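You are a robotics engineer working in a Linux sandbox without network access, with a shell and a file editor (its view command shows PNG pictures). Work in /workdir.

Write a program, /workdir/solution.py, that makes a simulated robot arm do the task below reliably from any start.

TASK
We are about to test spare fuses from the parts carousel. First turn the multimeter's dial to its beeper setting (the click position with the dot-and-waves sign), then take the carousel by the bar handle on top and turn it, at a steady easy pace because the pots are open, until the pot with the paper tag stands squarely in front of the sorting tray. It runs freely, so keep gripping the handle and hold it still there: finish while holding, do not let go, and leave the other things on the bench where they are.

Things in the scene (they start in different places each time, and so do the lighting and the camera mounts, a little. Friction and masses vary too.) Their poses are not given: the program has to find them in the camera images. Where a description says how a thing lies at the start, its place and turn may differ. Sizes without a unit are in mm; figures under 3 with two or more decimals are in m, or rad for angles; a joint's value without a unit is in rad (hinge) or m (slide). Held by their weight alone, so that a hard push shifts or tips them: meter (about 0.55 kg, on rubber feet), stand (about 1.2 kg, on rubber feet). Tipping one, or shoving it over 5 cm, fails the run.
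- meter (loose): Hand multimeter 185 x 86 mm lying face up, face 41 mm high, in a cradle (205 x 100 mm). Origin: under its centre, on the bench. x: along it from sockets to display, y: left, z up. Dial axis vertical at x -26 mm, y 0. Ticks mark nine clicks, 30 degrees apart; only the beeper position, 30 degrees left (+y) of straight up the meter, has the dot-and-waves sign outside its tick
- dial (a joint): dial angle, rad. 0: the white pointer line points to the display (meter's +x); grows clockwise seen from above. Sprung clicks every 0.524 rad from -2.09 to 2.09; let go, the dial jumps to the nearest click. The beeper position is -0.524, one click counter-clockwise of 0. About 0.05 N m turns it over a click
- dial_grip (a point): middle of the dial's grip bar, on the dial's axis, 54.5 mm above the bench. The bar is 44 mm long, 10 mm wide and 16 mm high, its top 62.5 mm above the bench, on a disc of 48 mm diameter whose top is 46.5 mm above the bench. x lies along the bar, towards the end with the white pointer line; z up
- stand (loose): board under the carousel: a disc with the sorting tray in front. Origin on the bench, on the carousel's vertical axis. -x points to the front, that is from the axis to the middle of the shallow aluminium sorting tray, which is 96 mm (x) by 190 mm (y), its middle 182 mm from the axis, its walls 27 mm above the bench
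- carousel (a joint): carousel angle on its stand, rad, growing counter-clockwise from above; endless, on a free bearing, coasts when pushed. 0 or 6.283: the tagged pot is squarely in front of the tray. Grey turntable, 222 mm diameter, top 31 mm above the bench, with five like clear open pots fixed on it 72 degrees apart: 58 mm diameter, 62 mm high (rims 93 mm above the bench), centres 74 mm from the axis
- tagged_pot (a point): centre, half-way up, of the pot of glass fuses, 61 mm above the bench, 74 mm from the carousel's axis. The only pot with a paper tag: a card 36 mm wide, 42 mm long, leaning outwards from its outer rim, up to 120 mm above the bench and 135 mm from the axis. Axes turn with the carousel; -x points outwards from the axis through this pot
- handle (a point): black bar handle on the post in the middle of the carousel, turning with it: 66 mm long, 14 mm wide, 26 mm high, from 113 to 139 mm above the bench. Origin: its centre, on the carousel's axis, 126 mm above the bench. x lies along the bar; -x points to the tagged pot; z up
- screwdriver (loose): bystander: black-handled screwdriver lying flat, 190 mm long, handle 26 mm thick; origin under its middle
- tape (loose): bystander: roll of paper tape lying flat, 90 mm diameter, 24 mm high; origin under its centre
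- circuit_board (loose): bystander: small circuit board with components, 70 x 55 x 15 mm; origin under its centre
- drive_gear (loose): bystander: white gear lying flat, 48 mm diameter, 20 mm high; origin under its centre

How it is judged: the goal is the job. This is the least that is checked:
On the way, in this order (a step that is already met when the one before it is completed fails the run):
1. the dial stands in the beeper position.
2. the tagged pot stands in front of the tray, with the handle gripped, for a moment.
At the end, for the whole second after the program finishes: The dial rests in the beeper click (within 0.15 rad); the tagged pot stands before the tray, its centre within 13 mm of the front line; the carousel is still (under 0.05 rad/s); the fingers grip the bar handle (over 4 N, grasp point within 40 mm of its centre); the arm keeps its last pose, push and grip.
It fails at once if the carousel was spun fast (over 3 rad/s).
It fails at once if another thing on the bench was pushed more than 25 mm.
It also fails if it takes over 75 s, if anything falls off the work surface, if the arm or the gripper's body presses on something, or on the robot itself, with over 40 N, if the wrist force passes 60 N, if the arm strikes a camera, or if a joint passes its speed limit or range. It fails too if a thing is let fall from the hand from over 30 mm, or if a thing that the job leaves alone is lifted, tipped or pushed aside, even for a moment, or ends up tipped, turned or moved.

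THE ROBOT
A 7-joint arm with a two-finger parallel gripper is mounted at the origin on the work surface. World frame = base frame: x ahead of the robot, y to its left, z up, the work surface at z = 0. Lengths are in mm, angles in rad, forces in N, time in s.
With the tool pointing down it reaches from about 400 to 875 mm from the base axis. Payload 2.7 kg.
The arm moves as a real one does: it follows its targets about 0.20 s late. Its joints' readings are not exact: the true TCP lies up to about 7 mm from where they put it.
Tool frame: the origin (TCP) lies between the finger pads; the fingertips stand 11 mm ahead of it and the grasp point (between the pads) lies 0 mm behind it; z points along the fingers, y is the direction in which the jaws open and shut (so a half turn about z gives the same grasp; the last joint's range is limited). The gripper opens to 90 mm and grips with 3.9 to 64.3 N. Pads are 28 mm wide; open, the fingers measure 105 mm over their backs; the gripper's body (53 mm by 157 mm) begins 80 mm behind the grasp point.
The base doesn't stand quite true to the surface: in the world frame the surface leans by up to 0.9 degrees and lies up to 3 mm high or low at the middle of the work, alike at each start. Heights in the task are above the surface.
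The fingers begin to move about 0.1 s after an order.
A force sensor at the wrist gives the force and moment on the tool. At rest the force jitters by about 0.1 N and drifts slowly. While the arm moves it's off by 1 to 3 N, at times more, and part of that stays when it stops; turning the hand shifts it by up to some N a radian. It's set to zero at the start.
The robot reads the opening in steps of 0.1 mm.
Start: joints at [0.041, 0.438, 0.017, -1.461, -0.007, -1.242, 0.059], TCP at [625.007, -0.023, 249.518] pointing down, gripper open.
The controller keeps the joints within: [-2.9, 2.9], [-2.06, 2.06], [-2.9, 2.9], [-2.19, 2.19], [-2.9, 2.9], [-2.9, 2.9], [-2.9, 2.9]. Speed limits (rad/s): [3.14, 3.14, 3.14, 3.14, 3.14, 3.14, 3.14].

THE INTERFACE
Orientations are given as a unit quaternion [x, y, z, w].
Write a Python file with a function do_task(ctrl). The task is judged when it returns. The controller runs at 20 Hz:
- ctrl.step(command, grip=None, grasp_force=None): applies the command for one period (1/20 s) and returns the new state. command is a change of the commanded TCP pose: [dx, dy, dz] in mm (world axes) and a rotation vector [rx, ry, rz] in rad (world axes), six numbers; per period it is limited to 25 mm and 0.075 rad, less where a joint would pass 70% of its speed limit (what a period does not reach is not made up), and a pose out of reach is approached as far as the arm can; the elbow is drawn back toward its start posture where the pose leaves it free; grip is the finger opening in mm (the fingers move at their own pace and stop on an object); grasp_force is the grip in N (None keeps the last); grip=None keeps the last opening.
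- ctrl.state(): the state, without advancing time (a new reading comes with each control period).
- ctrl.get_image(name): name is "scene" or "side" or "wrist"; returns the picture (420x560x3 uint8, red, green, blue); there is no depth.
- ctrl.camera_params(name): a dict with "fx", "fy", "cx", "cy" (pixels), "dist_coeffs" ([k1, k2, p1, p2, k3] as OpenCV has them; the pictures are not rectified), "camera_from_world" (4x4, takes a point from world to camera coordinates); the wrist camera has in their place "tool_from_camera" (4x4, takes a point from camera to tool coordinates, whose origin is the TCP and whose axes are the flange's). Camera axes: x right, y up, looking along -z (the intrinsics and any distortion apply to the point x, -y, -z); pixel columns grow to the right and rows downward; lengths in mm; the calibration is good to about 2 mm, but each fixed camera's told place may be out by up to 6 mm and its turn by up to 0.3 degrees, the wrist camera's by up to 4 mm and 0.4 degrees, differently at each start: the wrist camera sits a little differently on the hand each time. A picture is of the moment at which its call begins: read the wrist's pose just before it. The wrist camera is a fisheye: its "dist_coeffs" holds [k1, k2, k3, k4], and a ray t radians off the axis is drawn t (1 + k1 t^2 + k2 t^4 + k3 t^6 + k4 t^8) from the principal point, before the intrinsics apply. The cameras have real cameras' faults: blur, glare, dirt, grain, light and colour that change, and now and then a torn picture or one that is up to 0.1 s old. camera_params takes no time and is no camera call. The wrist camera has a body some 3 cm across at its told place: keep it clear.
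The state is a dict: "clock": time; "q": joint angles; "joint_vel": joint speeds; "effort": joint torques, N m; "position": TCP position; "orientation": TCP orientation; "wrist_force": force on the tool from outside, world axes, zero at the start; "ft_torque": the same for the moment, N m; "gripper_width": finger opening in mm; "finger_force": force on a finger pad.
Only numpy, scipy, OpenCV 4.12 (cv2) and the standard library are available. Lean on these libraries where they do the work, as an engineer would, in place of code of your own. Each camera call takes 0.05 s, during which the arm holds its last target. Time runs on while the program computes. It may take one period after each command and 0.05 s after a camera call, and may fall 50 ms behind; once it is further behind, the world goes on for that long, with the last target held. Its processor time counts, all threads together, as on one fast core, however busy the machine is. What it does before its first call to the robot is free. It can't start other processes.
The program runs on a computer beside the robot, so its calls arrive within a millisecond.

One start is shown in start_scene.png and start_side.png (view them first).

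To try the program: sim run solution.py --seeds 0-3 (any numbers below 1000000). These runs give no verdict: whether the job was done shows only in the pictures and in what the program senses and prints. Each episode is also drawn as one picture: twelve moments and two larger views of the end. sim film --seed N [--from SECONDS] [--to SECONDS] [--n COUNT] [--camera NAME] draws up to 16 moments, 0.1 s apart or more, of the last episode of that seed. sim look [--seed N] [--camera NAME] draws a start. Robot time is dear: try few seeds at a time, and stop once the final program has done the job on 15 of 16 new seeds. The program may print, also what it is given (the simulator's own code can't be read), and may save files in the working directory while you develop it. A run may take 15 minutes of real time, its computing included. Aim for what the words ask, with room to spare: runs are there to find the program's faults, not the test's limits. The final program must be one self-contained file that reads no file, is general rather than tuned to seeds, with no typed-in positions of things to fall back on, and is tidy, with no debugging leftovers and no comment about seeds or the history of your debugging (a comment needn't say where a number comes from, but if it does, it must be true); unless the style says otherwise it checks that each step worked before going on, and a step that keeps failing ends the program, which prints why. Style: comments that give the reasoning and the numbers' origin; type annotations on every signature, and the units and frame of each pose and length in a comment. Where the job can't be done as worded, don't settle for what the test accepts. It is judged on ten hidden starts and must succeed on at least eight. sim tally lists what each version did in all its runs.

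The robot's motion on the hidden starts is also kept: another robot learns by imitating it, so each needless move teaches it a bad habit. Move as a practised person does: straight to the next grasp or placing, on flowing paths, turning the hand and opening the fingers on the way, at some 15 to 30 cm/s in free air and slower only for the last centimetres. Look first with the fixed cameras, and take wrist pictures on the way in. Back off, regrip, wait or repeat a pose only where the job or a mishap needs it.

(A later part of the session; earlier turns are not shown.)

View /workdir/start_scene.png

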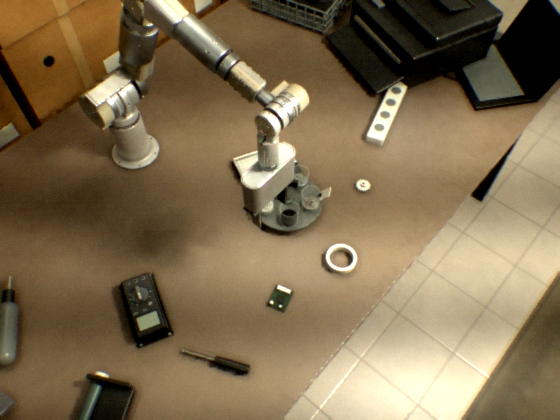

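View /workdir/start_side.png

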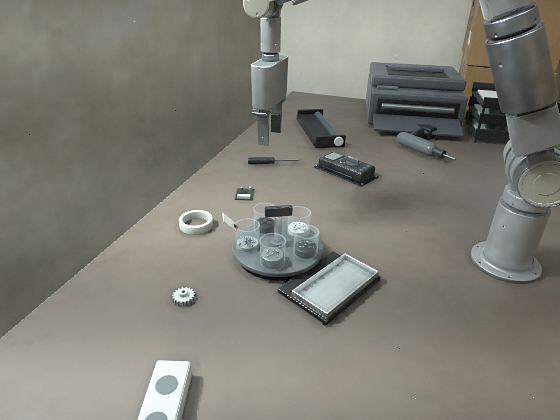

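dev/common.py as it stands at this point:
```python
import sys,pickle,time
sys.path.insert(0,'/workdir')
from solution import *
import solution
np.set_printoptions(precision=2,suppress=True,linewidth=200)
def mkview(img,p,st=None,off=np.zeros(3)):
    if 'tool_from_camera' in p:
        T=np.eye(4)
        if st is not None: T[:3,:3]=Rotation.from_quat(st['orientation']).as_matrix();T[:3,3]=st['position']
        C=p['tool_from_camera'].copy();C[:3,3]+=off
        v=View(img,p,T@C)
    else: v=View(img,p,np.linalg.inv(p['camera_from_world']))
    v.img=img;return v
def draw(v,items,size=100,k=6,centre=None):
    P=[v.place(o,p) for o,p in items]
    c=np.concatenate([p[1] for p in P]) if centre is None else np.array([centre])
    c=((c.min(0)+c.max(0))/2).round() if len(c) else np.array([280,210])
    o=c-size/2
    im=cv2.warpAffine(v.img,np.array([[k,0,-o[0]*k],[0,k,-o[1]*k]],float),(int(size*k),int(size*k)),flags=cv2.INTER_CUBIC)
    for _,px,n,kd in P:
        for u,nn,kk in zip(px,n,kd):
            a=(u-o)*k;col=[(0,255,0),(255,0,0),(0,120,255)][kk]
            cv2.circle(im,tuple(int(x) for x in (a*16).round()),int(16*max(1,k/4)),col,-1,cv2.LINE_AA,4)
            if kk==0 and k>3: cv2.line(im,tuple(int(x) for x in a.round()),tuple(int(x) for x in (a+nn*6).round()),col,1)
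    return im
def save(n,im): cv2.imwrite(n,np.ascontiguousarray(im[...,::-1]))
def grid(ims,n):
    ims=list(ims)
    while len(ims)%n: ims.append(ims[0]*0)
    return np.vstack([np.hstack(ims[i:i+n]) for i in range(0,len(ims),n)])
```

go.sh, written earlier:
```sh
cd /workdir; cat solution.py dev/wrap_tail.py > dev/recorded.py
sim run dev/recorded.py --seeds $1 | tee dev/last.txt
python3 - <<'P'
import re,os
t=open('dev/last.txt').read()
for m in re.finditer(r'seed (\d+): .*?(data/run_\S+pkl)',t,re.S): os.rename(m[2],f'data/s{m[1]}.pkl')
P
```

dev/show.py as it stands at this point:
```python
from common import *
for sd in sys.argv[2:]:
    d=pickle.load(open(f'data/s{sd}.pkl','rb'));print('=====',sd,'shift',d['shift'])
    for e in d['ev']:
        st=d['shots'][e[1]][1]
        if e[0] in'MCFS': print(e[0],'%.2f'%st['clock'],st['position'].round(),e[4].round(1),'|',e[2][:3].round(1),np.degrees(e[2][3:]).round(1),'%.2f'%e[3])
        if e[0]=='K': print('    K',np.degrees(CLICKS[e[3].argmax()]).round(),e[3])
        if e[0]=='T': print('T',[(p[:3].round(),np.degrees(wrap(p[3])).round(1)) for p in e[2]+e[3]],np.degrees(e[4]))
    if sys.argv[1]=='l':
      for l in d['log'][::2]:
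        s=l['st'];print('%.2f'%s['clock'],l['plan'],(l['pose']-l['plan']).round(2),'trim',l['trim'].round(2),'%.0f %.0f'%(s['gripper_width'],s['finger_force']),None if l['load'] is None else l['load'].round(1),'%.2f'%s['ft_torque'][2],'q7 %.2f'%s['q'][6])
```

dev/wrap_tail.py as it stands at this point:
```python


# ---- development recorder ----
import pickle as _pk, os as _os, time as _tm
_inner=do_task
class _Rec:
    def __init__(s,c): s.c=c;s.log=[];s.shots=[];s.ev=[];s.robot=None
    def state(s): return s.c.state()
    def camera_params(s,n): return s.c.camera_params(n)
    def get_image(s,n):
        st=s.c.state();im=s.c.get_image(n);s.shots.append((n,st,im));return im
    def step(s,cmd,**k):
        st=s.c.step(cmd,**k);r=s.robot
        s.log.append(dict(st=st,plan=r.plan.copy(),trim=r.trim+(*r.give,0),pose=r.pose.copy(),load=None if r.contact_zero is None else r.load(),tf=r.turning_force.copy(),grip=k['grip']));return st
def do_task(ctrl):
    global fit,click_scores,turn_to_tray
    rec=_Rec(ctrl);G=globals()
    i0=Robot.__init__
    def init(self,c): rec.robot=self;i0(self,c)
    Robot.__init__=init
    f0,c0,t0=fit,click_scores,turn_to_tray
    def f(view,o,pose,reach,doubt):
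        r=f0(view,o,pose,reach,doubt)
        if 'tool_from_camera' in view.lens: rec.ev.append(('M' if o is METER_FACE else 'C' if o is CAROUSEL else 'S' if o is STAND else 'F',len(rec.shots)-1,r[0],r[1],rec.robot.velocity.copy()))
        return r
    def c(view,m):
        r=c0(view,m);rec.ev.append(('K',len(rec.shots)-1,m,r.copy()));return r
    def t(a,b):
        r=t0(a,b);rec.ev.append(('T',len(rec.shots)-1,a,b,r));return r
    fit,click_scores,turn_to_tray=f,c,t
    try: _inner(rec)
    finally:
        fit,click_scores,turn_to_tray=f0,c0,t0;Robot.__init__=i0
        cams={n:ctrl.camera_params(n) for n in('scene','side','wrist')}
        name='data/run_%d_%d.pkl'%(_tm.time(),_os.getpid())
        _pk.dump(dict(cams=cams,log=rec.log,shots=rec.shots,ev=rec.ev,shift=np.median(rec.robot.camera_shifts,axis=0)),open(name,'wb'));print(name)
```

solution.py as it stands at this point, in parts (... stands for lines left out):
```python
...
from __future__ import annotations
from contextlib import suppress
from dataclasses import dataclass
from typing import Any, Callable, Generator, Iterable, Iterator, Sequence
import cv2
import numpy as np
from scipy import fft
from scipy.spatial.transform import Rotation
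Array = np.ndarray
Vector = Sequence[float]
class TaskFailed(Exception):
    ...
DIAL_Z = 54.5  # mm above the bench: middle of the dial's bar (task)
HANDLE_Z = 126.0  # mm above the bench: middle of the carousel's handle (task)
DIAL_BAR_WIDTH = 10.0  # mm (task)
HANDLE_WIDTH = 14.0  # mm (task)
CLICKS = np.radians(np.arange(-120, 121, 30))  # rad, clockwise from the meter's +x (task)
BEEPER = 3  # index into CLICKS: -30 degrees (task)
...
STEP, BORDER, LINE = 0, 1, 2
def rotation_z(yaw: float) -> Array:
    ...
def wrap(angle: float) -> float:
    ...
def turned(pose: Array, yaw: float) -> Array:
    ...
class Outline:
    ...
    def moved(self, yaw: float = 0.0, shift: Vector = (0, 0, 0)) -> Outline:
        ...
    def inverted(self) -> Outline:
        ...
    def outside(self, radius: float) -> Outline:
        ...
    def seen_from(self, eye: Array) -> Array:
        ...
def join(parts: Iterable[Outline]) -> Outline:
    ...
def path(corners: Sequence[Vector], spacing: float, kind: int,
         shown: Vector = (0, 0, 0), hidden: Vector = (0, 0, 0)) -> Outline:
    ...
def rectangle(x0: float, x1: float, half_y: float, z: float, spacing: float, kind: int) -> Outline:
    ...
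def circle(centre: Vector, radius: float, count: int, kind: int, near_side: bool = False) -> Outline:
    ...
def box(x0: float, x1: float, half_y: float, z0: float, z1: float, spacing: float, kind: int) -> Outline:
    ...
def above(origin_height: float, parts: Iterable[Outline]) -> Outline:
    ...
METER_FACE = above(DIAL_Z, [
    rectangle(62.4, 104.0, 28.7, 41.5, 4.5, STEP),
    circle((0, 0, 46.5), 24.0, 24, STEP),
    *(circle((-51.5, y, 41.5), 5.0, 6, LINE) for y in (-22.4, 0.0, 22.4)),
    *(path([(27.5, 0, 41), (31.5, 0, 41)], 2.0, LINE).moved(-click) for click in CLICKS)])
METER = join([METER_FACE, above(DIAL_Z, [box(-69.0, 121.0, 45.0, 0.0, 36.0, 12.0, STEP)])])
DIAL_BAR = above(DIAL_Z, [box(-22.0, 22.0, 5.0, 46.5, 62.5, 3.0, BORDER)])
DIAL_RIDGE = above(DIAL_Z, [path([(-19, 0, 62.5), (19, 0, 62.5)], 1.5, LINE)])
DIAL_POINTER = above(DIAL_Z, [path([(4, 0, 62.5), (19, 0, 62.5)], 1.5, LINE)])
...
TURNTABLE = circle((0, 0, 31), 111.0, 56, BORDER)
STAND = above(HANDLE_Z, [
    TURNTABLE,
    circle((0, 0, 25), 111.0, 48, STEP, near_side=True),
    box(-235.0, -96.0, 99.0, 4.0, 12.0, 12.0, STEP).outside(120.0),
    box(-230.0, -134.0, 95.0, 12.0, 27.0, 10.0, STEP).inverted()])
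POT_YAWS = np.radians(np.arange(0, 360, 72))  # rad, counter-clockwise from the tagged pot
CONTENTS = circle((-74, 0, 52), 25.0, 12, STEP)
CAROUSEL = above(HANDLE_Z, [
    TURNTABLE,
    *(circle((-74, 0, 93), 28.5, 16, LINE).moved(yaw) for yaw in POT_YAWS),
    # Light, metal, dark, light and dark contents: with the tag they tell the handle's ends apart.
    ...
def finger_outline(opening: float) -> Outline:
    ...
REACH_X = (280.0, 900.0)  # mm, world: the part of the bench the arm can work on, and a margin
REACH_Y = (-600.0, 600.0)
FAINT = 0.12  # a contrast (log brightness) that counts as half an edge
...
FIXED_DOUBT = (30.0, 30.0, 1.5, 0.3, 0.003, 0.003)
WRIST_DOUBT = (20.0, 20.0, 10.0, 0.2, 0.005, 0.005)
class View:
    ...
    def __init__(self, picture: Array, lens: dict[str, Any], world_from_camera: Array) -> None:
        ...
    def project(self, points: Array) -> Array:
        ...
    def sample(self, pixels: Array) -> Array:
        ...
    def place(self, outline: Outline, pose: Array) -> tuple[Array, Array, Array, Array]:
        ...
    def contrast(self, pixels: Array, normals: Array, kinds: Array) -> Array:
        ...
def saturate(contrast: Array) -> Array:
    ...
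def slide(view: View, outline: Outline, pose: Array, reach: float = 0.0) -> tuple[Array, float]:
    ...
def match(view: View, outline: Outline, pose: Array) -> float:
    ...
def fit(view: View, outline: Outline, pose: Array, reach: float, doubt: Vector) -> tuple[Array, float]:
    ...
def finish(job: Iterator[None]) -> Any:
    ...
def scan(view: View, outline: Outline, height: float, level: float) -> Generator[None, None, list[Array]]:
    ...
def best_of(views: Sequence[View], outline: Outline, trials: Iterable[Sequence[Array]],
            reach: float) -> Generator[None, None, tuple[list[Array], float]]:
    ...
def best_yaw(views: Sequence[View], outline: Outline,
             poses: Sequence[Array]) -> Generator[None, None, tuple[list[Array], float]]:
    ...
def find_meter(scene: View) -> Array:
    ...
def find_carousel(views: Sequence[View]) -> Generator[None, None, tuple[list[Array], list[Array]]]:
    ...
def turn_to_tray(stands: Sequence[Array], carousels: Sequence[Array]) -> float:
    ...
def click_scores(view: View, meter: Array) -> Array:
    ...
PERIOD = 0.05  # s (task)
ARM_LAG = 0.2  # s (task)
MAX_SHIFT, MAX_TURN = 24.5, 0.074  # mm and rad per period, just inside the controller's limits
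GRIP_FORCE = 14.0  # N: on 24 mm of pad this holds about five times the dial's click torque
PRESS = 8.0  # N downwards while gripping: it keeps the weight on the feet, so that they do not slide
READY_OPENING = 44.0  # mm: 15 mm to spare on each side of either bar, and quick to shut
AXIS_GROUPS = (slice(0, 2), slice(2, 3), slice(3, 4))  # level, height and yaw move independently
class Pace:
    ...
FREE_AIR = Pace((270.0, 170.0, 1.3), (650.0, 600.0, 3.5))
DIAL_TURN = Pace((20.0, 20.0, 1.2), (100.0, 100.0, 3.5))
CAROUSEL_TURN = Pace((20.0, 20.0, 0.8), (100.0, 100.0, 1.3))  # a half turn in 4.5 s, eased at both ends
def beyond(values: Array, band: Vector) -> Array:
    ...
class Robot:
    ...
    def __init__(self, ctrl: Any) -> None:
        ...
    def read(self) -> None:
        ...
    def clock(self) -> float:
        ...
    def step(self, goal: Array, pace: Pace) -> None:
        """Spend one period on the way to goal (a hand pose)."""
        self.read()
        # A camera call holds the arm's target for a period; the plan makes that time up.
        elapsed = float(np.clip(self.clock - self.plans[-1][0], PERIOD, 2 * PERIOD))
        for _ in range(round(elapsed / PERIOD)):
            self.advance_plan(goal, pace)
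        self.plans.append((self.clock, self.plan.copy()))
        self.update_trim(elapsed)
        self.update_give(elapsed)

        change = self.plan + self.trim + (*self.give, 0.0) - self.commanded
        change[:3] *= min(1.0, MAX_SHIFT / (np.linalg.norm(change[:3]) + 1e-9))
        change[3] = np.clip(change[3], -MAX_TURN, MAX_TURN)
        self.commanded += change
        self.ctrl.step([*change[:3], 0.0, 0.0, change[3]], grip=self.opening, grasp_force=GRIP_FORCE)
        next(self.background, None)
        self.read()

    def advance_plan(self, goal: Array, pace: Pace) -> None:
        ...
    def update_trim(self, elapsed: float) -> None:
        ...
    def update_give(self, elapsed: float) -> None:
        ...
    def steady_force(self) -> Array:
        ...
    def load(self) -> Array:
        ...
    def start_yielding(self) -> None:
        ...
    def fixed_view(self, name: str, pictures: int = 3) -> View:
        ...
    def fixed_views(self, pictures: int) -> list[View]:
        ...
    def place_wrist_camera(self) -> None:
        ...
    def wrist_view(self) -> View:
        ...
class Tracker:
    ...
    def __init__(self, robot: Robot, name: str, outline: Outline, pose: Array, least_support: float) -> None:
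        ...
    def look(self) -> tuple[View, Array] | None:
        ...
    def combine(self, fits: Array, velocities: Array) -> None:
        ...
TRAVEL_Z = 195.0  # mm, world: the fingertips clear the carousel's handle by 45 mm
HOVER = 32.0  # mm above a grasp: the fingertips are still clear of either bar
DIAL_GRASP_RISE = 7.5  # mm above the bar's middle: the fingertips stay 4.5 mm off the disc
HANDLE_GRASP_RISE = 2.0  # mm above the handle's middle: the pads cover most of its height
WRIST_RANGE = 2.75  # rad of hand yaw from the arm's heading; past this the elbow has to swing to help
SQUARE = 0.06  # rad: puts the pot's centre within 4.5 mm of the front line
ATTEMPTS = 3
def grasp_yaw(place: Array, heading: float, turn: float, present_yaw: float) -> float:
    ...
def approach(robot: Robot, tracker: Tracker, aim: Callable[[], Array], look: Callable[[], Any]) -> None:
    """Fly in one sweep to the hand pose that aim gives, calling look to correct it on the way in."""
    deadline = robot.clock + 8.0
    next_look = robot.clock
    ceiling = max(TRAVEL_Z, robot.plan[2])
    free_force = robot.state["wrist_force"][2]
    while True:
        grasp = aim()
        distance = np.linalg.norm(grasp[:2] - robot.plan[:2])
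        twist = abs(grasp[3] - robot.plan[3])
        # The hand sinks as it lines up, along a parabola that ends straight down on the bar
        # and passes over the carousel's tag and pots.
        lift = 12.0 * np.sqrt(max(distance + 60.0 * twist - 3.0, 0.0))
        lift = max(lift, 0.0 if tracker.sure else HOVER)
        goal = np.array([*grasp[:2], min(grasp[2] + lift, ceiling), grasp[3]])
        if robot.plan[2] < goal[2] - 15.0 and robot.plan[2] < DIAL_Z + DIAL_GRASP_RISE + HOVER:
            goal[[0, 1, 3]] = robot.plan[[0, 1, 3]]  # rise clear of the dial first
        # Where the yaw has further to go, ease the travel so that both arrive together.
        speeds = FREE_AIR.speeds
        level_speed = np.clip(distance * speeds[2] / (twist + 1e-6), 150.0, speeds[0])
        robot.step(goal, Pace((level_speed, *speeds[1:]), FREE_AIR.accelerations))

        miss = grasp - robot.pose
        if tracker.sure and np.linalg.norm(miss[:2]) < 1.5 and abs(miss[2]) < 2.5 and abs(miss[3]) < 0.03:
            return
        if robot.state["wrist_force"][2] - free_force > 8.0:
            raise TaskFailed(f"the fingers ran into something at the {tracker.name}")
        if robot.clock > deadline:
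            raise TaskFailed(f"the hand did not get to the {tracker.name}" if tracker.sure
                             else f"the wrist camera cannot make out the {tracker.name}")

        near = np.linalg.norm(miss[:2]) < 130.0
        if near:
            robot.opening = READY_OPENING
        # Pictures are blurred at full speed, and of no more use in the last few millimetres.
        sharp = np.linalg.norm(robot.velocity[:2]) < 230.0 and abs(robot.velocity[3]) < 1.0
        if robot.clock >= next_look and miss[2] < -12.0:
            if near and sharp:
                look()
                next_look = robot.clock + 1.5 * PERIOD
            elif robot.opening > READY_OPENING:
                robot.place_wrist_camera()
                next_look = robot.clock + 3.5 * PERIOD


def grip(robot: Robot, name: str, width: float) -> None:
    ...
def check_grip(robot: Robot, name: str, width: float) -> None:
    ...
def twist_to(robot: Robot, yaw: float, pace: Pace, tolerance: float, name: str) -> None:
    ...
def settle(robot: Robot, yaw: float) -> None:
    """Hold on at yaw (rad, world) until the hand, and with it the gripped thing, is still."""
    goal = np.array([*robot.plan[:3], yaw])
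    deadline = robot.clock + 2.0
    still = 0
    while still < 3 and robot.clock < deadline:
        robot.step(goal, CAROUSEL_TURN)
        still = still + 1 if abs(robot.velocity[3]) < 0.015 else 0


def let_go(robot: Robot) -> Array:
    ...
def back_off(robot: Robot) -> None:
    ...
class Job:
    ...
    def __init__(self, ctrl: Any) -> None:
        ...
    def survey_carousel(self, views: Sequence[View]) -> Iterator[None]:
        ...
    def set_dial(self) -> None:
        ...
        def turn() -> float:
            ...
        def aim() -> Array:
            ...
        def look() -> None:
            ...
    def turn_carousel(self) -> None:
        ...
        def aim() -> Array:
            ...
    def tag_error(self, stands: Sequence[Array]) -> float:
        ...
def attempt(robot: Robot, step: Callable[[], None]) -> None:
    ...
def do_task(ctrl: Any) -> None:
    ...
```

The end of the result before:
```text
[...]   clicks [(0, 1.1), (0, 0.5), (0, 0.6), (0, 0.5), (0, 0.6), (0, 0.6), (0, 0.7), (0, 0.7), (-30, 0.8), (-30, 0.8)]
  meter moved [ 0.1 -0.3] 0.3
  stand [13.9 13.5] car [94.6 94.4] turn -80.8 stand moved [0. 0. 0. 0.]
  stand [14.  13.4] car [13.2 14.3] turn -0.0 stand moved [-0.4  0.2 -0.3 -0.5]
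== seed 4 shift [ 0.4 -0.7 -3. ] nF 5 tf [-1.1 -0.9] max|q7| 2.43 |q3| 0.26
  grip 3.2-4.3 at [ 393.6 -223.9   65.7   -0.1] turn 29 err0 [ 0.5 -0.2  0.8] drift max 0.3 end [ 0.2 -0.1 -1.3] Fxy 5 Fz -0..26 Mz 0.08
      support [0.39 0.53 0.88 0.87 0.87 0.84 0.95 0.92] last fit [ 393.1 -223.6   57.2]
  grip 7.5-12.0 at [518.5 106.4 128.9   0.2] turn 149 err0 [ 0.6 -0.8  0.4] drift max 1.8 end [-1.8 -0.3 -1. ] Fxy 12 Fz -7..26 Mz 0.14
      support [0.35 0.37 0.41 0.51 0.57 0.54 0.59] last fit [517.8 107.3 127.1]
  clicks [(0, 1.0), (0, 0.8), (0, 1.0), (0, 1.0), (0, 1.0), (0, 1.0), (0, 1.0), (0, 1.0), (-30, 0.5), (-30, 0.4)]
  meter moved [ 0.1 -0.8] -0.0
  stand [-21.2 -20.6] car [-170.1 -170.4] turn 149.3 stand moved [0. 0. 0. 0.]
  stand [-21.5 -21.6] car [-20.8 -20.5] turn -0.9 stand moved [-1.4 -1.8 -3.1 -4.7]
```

```bash
cd /workdir; cat > dev/plot.py <<'E'
from common import *
rows=[]
def panel(t,ys,lo,hi,name):
    im=np.full((190,950,3),255,np.uint8);X=lambda t:(t/15*950)
    for k in range(16):cv2.line(im,(int(X(k)),0),(int(X(k)),190),(225,225,225))
    z=int(190*hi/(hi-lo));cv2.line(im,(0,z),(950,z),(180,180,180))
    for y,c in zip(ys,[(220,0,0),(0,150,0),(0,0,220),(0,0,0)]):
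        cv2.polylines(im,[np.stack([X(t),190*(hi-np.nan_to_num(y))/(hi-lo)],1).astype(np.int32)],False,c,1,cv2.LINE_AA)
    cv2.putText(im,f'{name} [{lo},{hi}]',(5,14),0,.45,(0,0,0));im[-1]=0;return im
for sd in sys.argv[1:]:
    d=pickle.load(open(f'data/s{sd}.pkl','rb'));L=d['log'];t=np.array([l['st']['clock'] for l in L]);P=np.array([l['pose'] for l in L]);V=np.gradient(P,t,axis=0)
    F=np.array([l['load'] if l['load'] is not None else [0,0,0] for l in L]);G=np.array([l['trim'] for l in L]);E=np.array([l['pose']-l['plan'] for l in L])
    print(sd,'gaps',[(round(a,2),round(b,2)) for a,b in zip(t,np.diff(t)) if b>.105])
    rows.append(np.vstack([panel(t,[np.hypot(V[:,0],V[:,1]),V[:,2],V[:,3]*150,P[:,2]],-220,320,f'{sd} vxy vz w*150 z'),panel(t,F.T,-15,32,'load'),panel(t,G.T[:3],-8,8,'give'),panel(t,np.clip(E.T[:3],-5,5),-5,5,'err')]))
save('v.png',grid(rows,2))
E
python3 dev/plot.py 1 2 3 4
```

View /workdir/v.png

```text
1 gaps [(np.float64(2.96), np.float64(0.2))]
2 gaps [(np.float64(3.18), np.float64(0.2)), (np.float64(4.82), np.float64(0.19))]
3 gaps [(np.float64(3.03), np.float64(0.2)), (np.float64(4.68), np.float64(0.16))]
4 gaps [(np.float64(2.92), np.float64(0.2)), (np.float64(4.57), np.float64(0.19))]
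```

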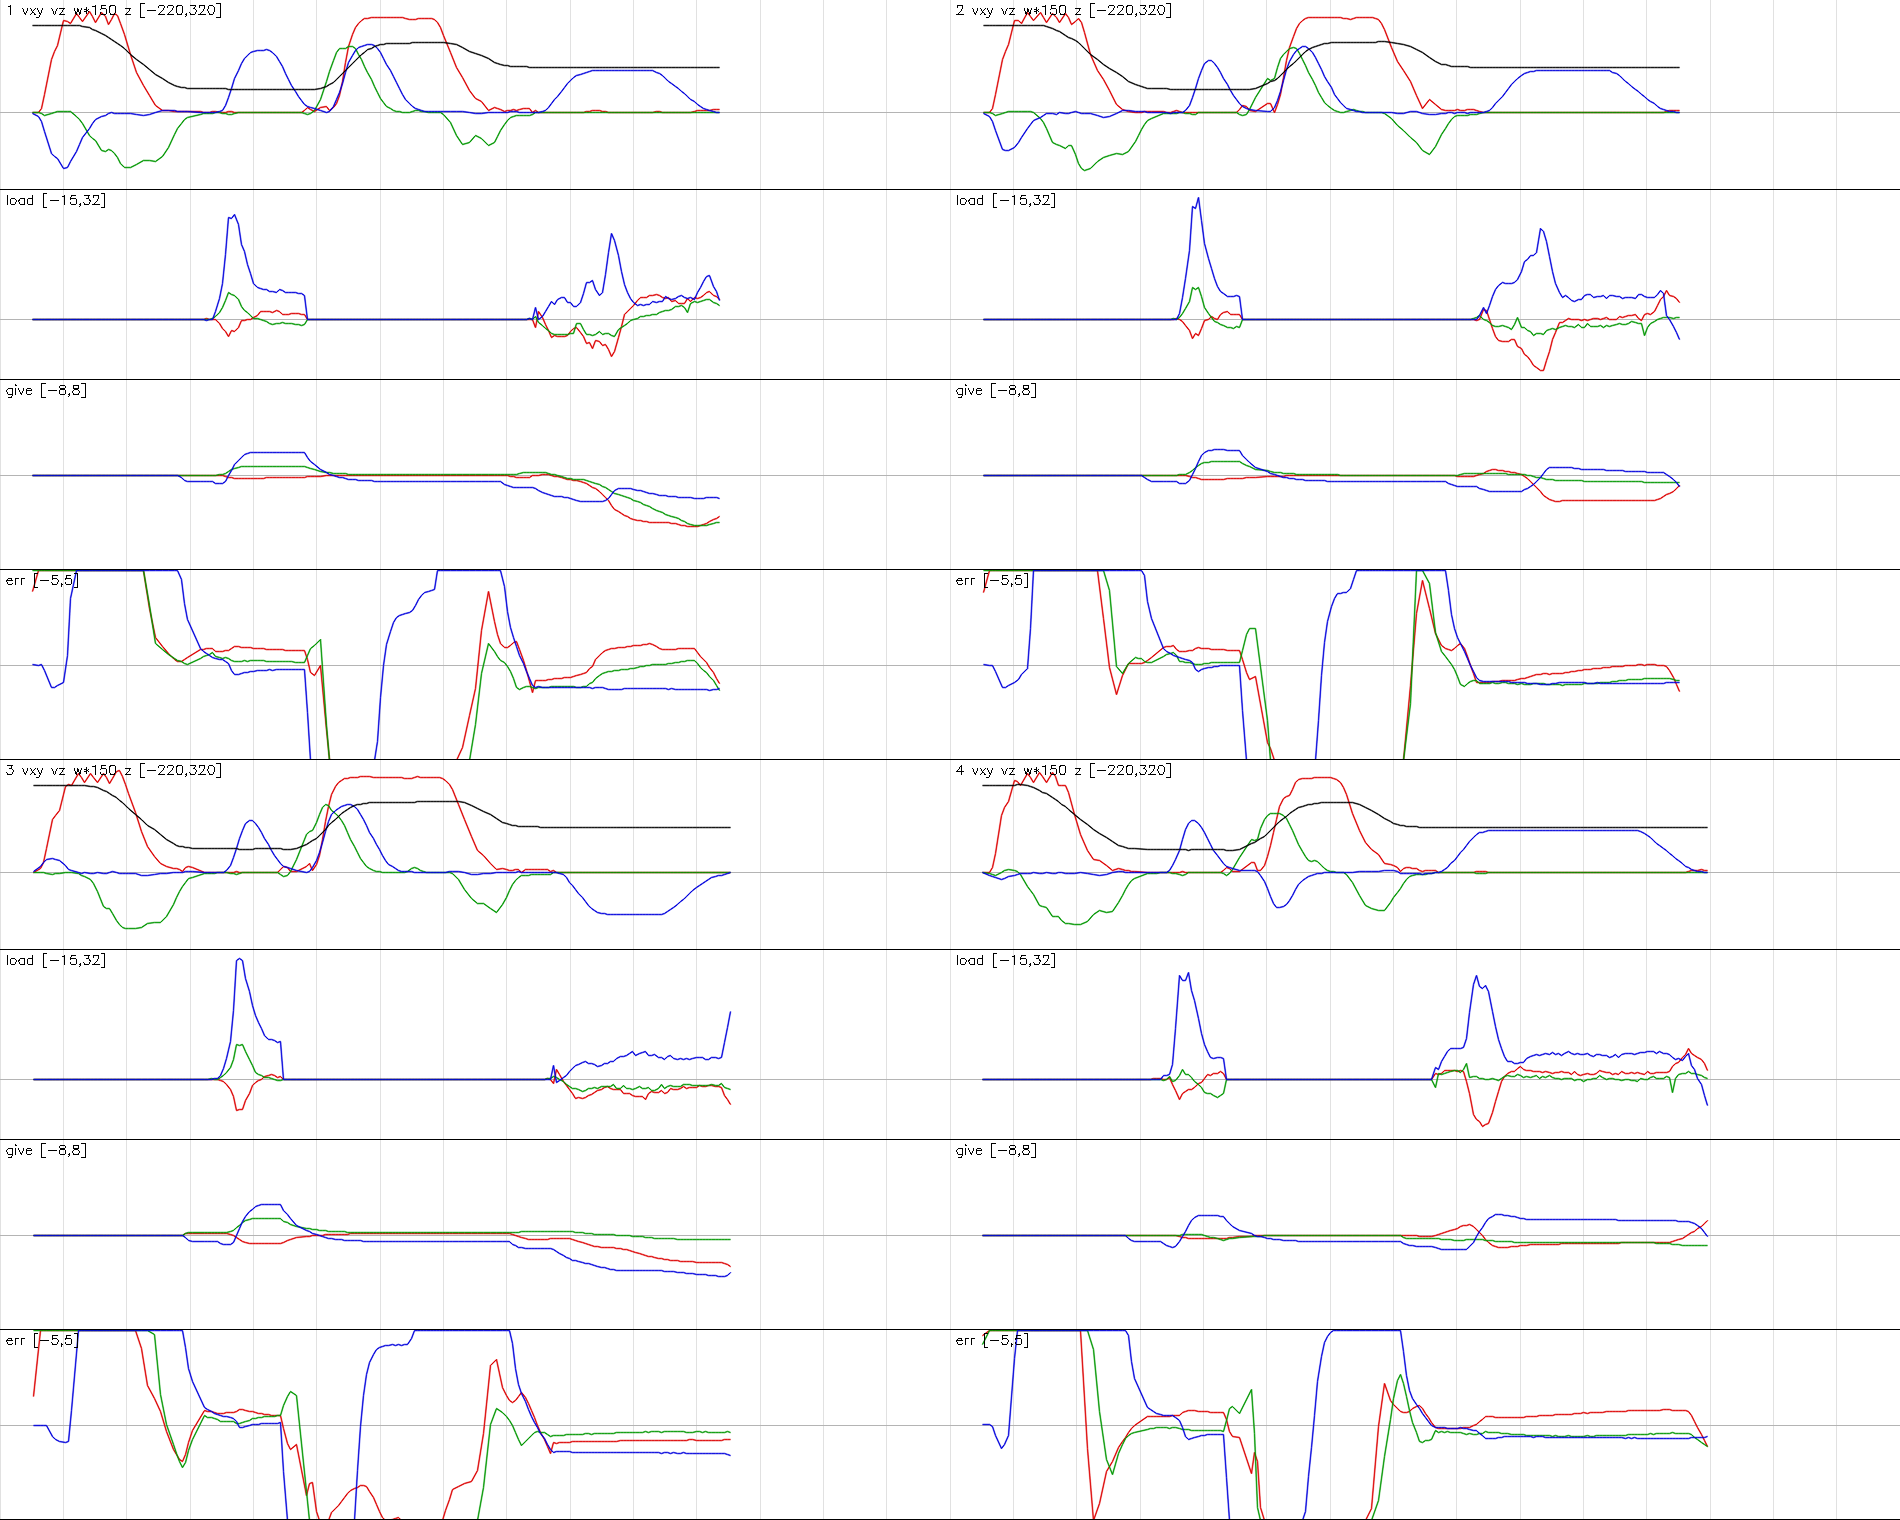

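```bash
cd /workdir; python3 - <<'E'
s=open('solution.py').read()
def rep(a,b):
    global s
    assert s.count(a)==1,a
    s=s.replace(a,b)
rep('''        next(self.background, None)
''','''        for _ in range(2):  # two pieces of a search fit in a period
            next(self.background, None)
''')
rep('''    """Hold on at yaw (rad, world) until the hand, and with it the gripped thing, is still."""''','''    """Hold on at yaw (rad, world) until the gripped thing is still and the load on it light and steady."""''')
rep('''    while still < 3 and robot.clock < deadline:
        robot.step(goal, CAROUSEL_TURN)
        still = still + 1 if abs(robot.velocity[3]) < 0.015 else 0
''','''    while still < 6 and robot.clock < deadline:
        robot.step(goal, CAROUSEL_TURN)
        light = np.all(np.abs(robot.load() - (0.0, 0.0, PRESS)) < 4.0)
        still = still + 1 if light and abs(robot.velocity[3]) < 0.015 else 0
''')
rep("            elif robot.opening > READY_OPENING:","            elif robot.opening > READY_OPENING and len(robot.camera_shifts) < 5:")
open('solution.py','w').write(s)
w=open('dev/wrap_tail.py').read()
w=w.replace("    try: _inner(rec)\n","""    try:
        _inner(rec)
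        r=rec.robot
        for i in range(POST):
            ctrl.get_image('side');r.read();st=r.state
            rec.log.append(dict(st=st,plan=r.plan.copy(),trim=r.trim+(*r.give,0),pose=r.pose.copy(),load=None if r.contact_zero is None else r.load(),tf=r.turning_force.copy(),grip=0))
""").replace("_inner=do_task","_inner=do_task;POST=20")
open('dev/wrap_tail.py','w').write(w)
E
sed -i 's/t\/15\*950/t\/17*950/' dev/plot.py
bash dev/go.sh 116,117,124,136 | grep -v -e data/ -e drawn; python3 dev/summ.py 116 117 124 136;python3 dev/plot.py 116 117 124 136
```

View /workdir/v.png

```text
seed 116: ran (16.64 s, 0.14 s of it while the program computed)
  peaks (forces smoothed over 0.04 s; joint_speed as a share of its limit): {'wrist_N': 30.84, 'joint_speed': 0.34}
  printed:
    Done: the dial is at the beeper and the tagged pot 0.0 degrees off square, held by the handle.
seed 117: ran (17.14 s, 0.34 s of it while the program computed)
  peaks (forces smoothed over 0.04 s; joint_speed as a share of its limit): {'wrist_N': 29.35, 'joint_speed': 0.54}
  printed:
    Done: the dial is at the beeper and the tagged pot 0.2 degrees off square, held by the handle.
seed 124: ran (14.93 s, 0.28 s of it while the program computed)
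  peaks (forces smoothed over 0.04 s; joint_speed as a share of its limit): {'wrist_N': 29.93, 'joint_speed': 0.34}
  printed:
    Done: the dial is at the beeper and the tagged pot 0.2 degrees off square, held by the handle.
seed 136: ran (18.78 s, 0.58 s of it while the program computed)
  peaks (forces smoothed over 0.04 s; joint_speed as a share of its limit): {'wrist_N': 26.19, 'joint_speed': 0.35}
  printed:
    Done: the dial is at the beeper and the tagged pot 0.1 degrees off square, held by the handle.
4 run
== seed 116 shift [-2.1  1.7 -1. ] nF 3 tf [1.4 0. ] max|q7| 2.62 |q3| 0.36
  grip 2.6-4.2 at [ 493.8 -161.    65.7   -0. ] turn 59 err0 [ 0.5 -0.1  0.8] drift max 0.4 end [-0.1  0.4 -0.9] Fxy 7 Fz -0..30 Mz 0.10
      support [0.6  0.61 0.92 0.97 0.94 0.94 0.95 0.95] last fit [ 493.1 -160.8   54.2]
  grip 7.4-15.3 at [560.6  82.8 128.8   3. ] turn -180 err0 [-1.2 -0.9 -0.8] drift max 3.2 end [ 0.5 -0.9 -1.1] Fxy 10 Fz -0..23 Mz 0.09
      support [0.39 0.53 0.54 0.5  0.52 0.51 0.52] last fit [561.6  83.4 128.1]
  clicks [(30, 0.8), (30, 0.5), (30, 0.7), (30, 0.6), (30, 0.4), (30, 0.4), (30, 0.1), (30, 0.4), (30, 0.3), (-30, 1.1), (-30, 0.9)]
  meter moved [ 0.2 -0.7] -0.4
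  stand [ -9.7 -10.6] car [161.8 168.5] turn -175.3 stand moved [0. 0. 0. 0.]
  stand [-10.9 -10.8] car [-12.   -9.7] turn -0.0 stand moved [-3.8 -2.3 -3.2 -1.4]
== seed 117 shift [-0.4 -0.5 -3.6] nF 5 tf [ 1.3 -1.5] max|q7| 2.21 |q3| 0.25
  grip 3.1-4.7 at [ 431.9 -189.4   65.5   -0.4] turn 59 err0 [ 0.5 -0.1  0.8] drift max 0.3 end [ 0.1  0.2 -0.9] Fxy 6 Fz -0..29 Mz 0.08
      support [0.65 0.4  0.66 0.78 0.81 0.91 0.93 0.92 0.92] last fit [ 431.  -189.    49.3]
  grip 8.1-15.8 at [433.6 245.  128.9  -0.1] turn 165 err0 [ 0.5 -0.8  0.1] drift max 4.1 end [ 1.2 -0.5 -0.8] Fxy 11 Fz -9..26 Mz 0.10
      support [0.32 0.36 0.45 0.4  0.55 0.54 0.5  0.63] last fit [433.  245.9 127.1]
  clicks [(30, 1.2), (30, 0.3), (30, 0.8), (30, 1.0), (30, 1.0), (30, 0.9), (30, 0.9), (30, 1.0), (30, 1.0), (-30, 1.2), (-30, 0.9)]
  meter moved [ 0.6 -1.1] -0.3
  stand [-18.6 -18.2] car [176.9 176.1] turn 165.1 stand moved [0. 0. 0. 0.]
  stand [-18.4 -18.1] car [-19.1 -17.7] turn 0.2 stand moved [ 2.5 -2.7  2.3 -4.5]
== seed 124 shift [ 3.6 -0.7 -2.3] nF 5 tf [1.  0.1] max|q7| 1.02 |q3| 0.35
  grip 3.1-5.1 at [ 398.5 -220.1   66.8   -1.5] turn 89 err0 [ 0.5 -0.1  0.6] drift max 0.2 end [-0.1 -0.1 -0.8] Fxy 9 Fz -0..29 Mz 0.12
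      support [0.69 0.68 0.76 0.7  0.63 0.86 0.92] last fit [ 397.8 -220.    51. ]
  grip 8.6-13.6 at [609.5 161.6 130.1   1.2] turn -56 err0 [-1.  -0.4 -0.9] drift max 0.8 end [-0.6  0.5 -0.8] Fxy 10 Fz -1..23 Mz 0.08
      support [0.32 0.37 0.48 0.41 0.53 0.58 0.62 0.59] last fit [610.4 161.8 123. ]
  clicks [(60, 0.6), (60, 0.5), (60, 0.5), (60, 0.6), (60, 0.6), (60, 0.6), (60, 0.6), (60, 0.6), (-30, 0.5), (-30, 0.3)]
  meter moved [ 0.  -0.6] -0.1
  stand [13.9 14.1] car [69.5 70.5] turn -56.0 stand moved [0. 0. 0. 0.]
  stand [14.1 14. ] car [13.3 15.2] turn -0.2 stand moved [-0.8  0.8 -1.1  0.8]
== seed 136 shift [-0.2  2.9 -2.3] nF 5 tf [-0.5 -0.1] max|q7| 2.28 |q3| 0.37
  grip 5.0-7.1 at [ 405.4 -289.5   67.2   -1.1] turn 89 err0 [ 0.3 -0.2  0.7] drift max 0.8 end [-0.2 -0.7 -1.1] Fxy 6 Fz -0..26 Mz 0.11
      support [0.95 0.93 0.98 0.83 0.8  0.87 0.96 0.94 0.91 0.89 0.93 0.82 0.87 0.91 0.96 0.92 0.82 0.81] last fit [ 405.1 -289.4   59.5]
  grip 11.1-17.3 at [570.4 252.4 124.9   1.1] turn 101 err0 [-0.5 -0.6 -0.8] drift max 2.4 end [-1.2 -0.1  0.3] Fxy 11 Fz -5..24 Mz 0.08
      support [0.42 0.41 0.47 0.66 0.66 0.63 0.6  0.62] last fit [570.9 253.  123.6]
  clicks [(90, 0.1), (60, 0.3), (-120, 0.3), (60, 0.2), (60, 0.4), (-120, 0.3), (-120, 0.5), (-120, 0.3), (60, 0.1), (60, 0.1), (60, 0.4), (60, 0.4), (60, 0.5), (60, 0.5), (60, 0.4), (60, 0.4), (60, 0.4), (60, 0.4), (60, 0.5), (60, 0.5), (-30, 0.2), (-90, 0.0)]
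  meter moved [-0.5 -1.4] -0.2
  stand [-18.4 -18.7] car [-119.1 -119. ] turn 100.5 stand moved [0. 0. 0. 0.]
  stand [-19.2 -19.1] car [-19.4 -18.6] turn -0.1 stand moved [-5.6 -1.5 -5.1 -1.8]
116 gaps [(np.float64(2.35), np.float64(0.2)), (np.float64(14.15), np.float64(0.24))]
117 gaps [(np.float64(2.84), np.float64(0.2)), (np.float64(14.59), np.float64(0.3))]
124 gaps [(np.float64(2.82), np.float64(0.2)), (np.float64(12.32), np.float64(0.3))]
136 gaps [(np.float64(3.69), np.float64(0.18)), (np.float64(4.78), np.float64(0.2)), (np.float64(16.12), np.float64(0.25))]
```

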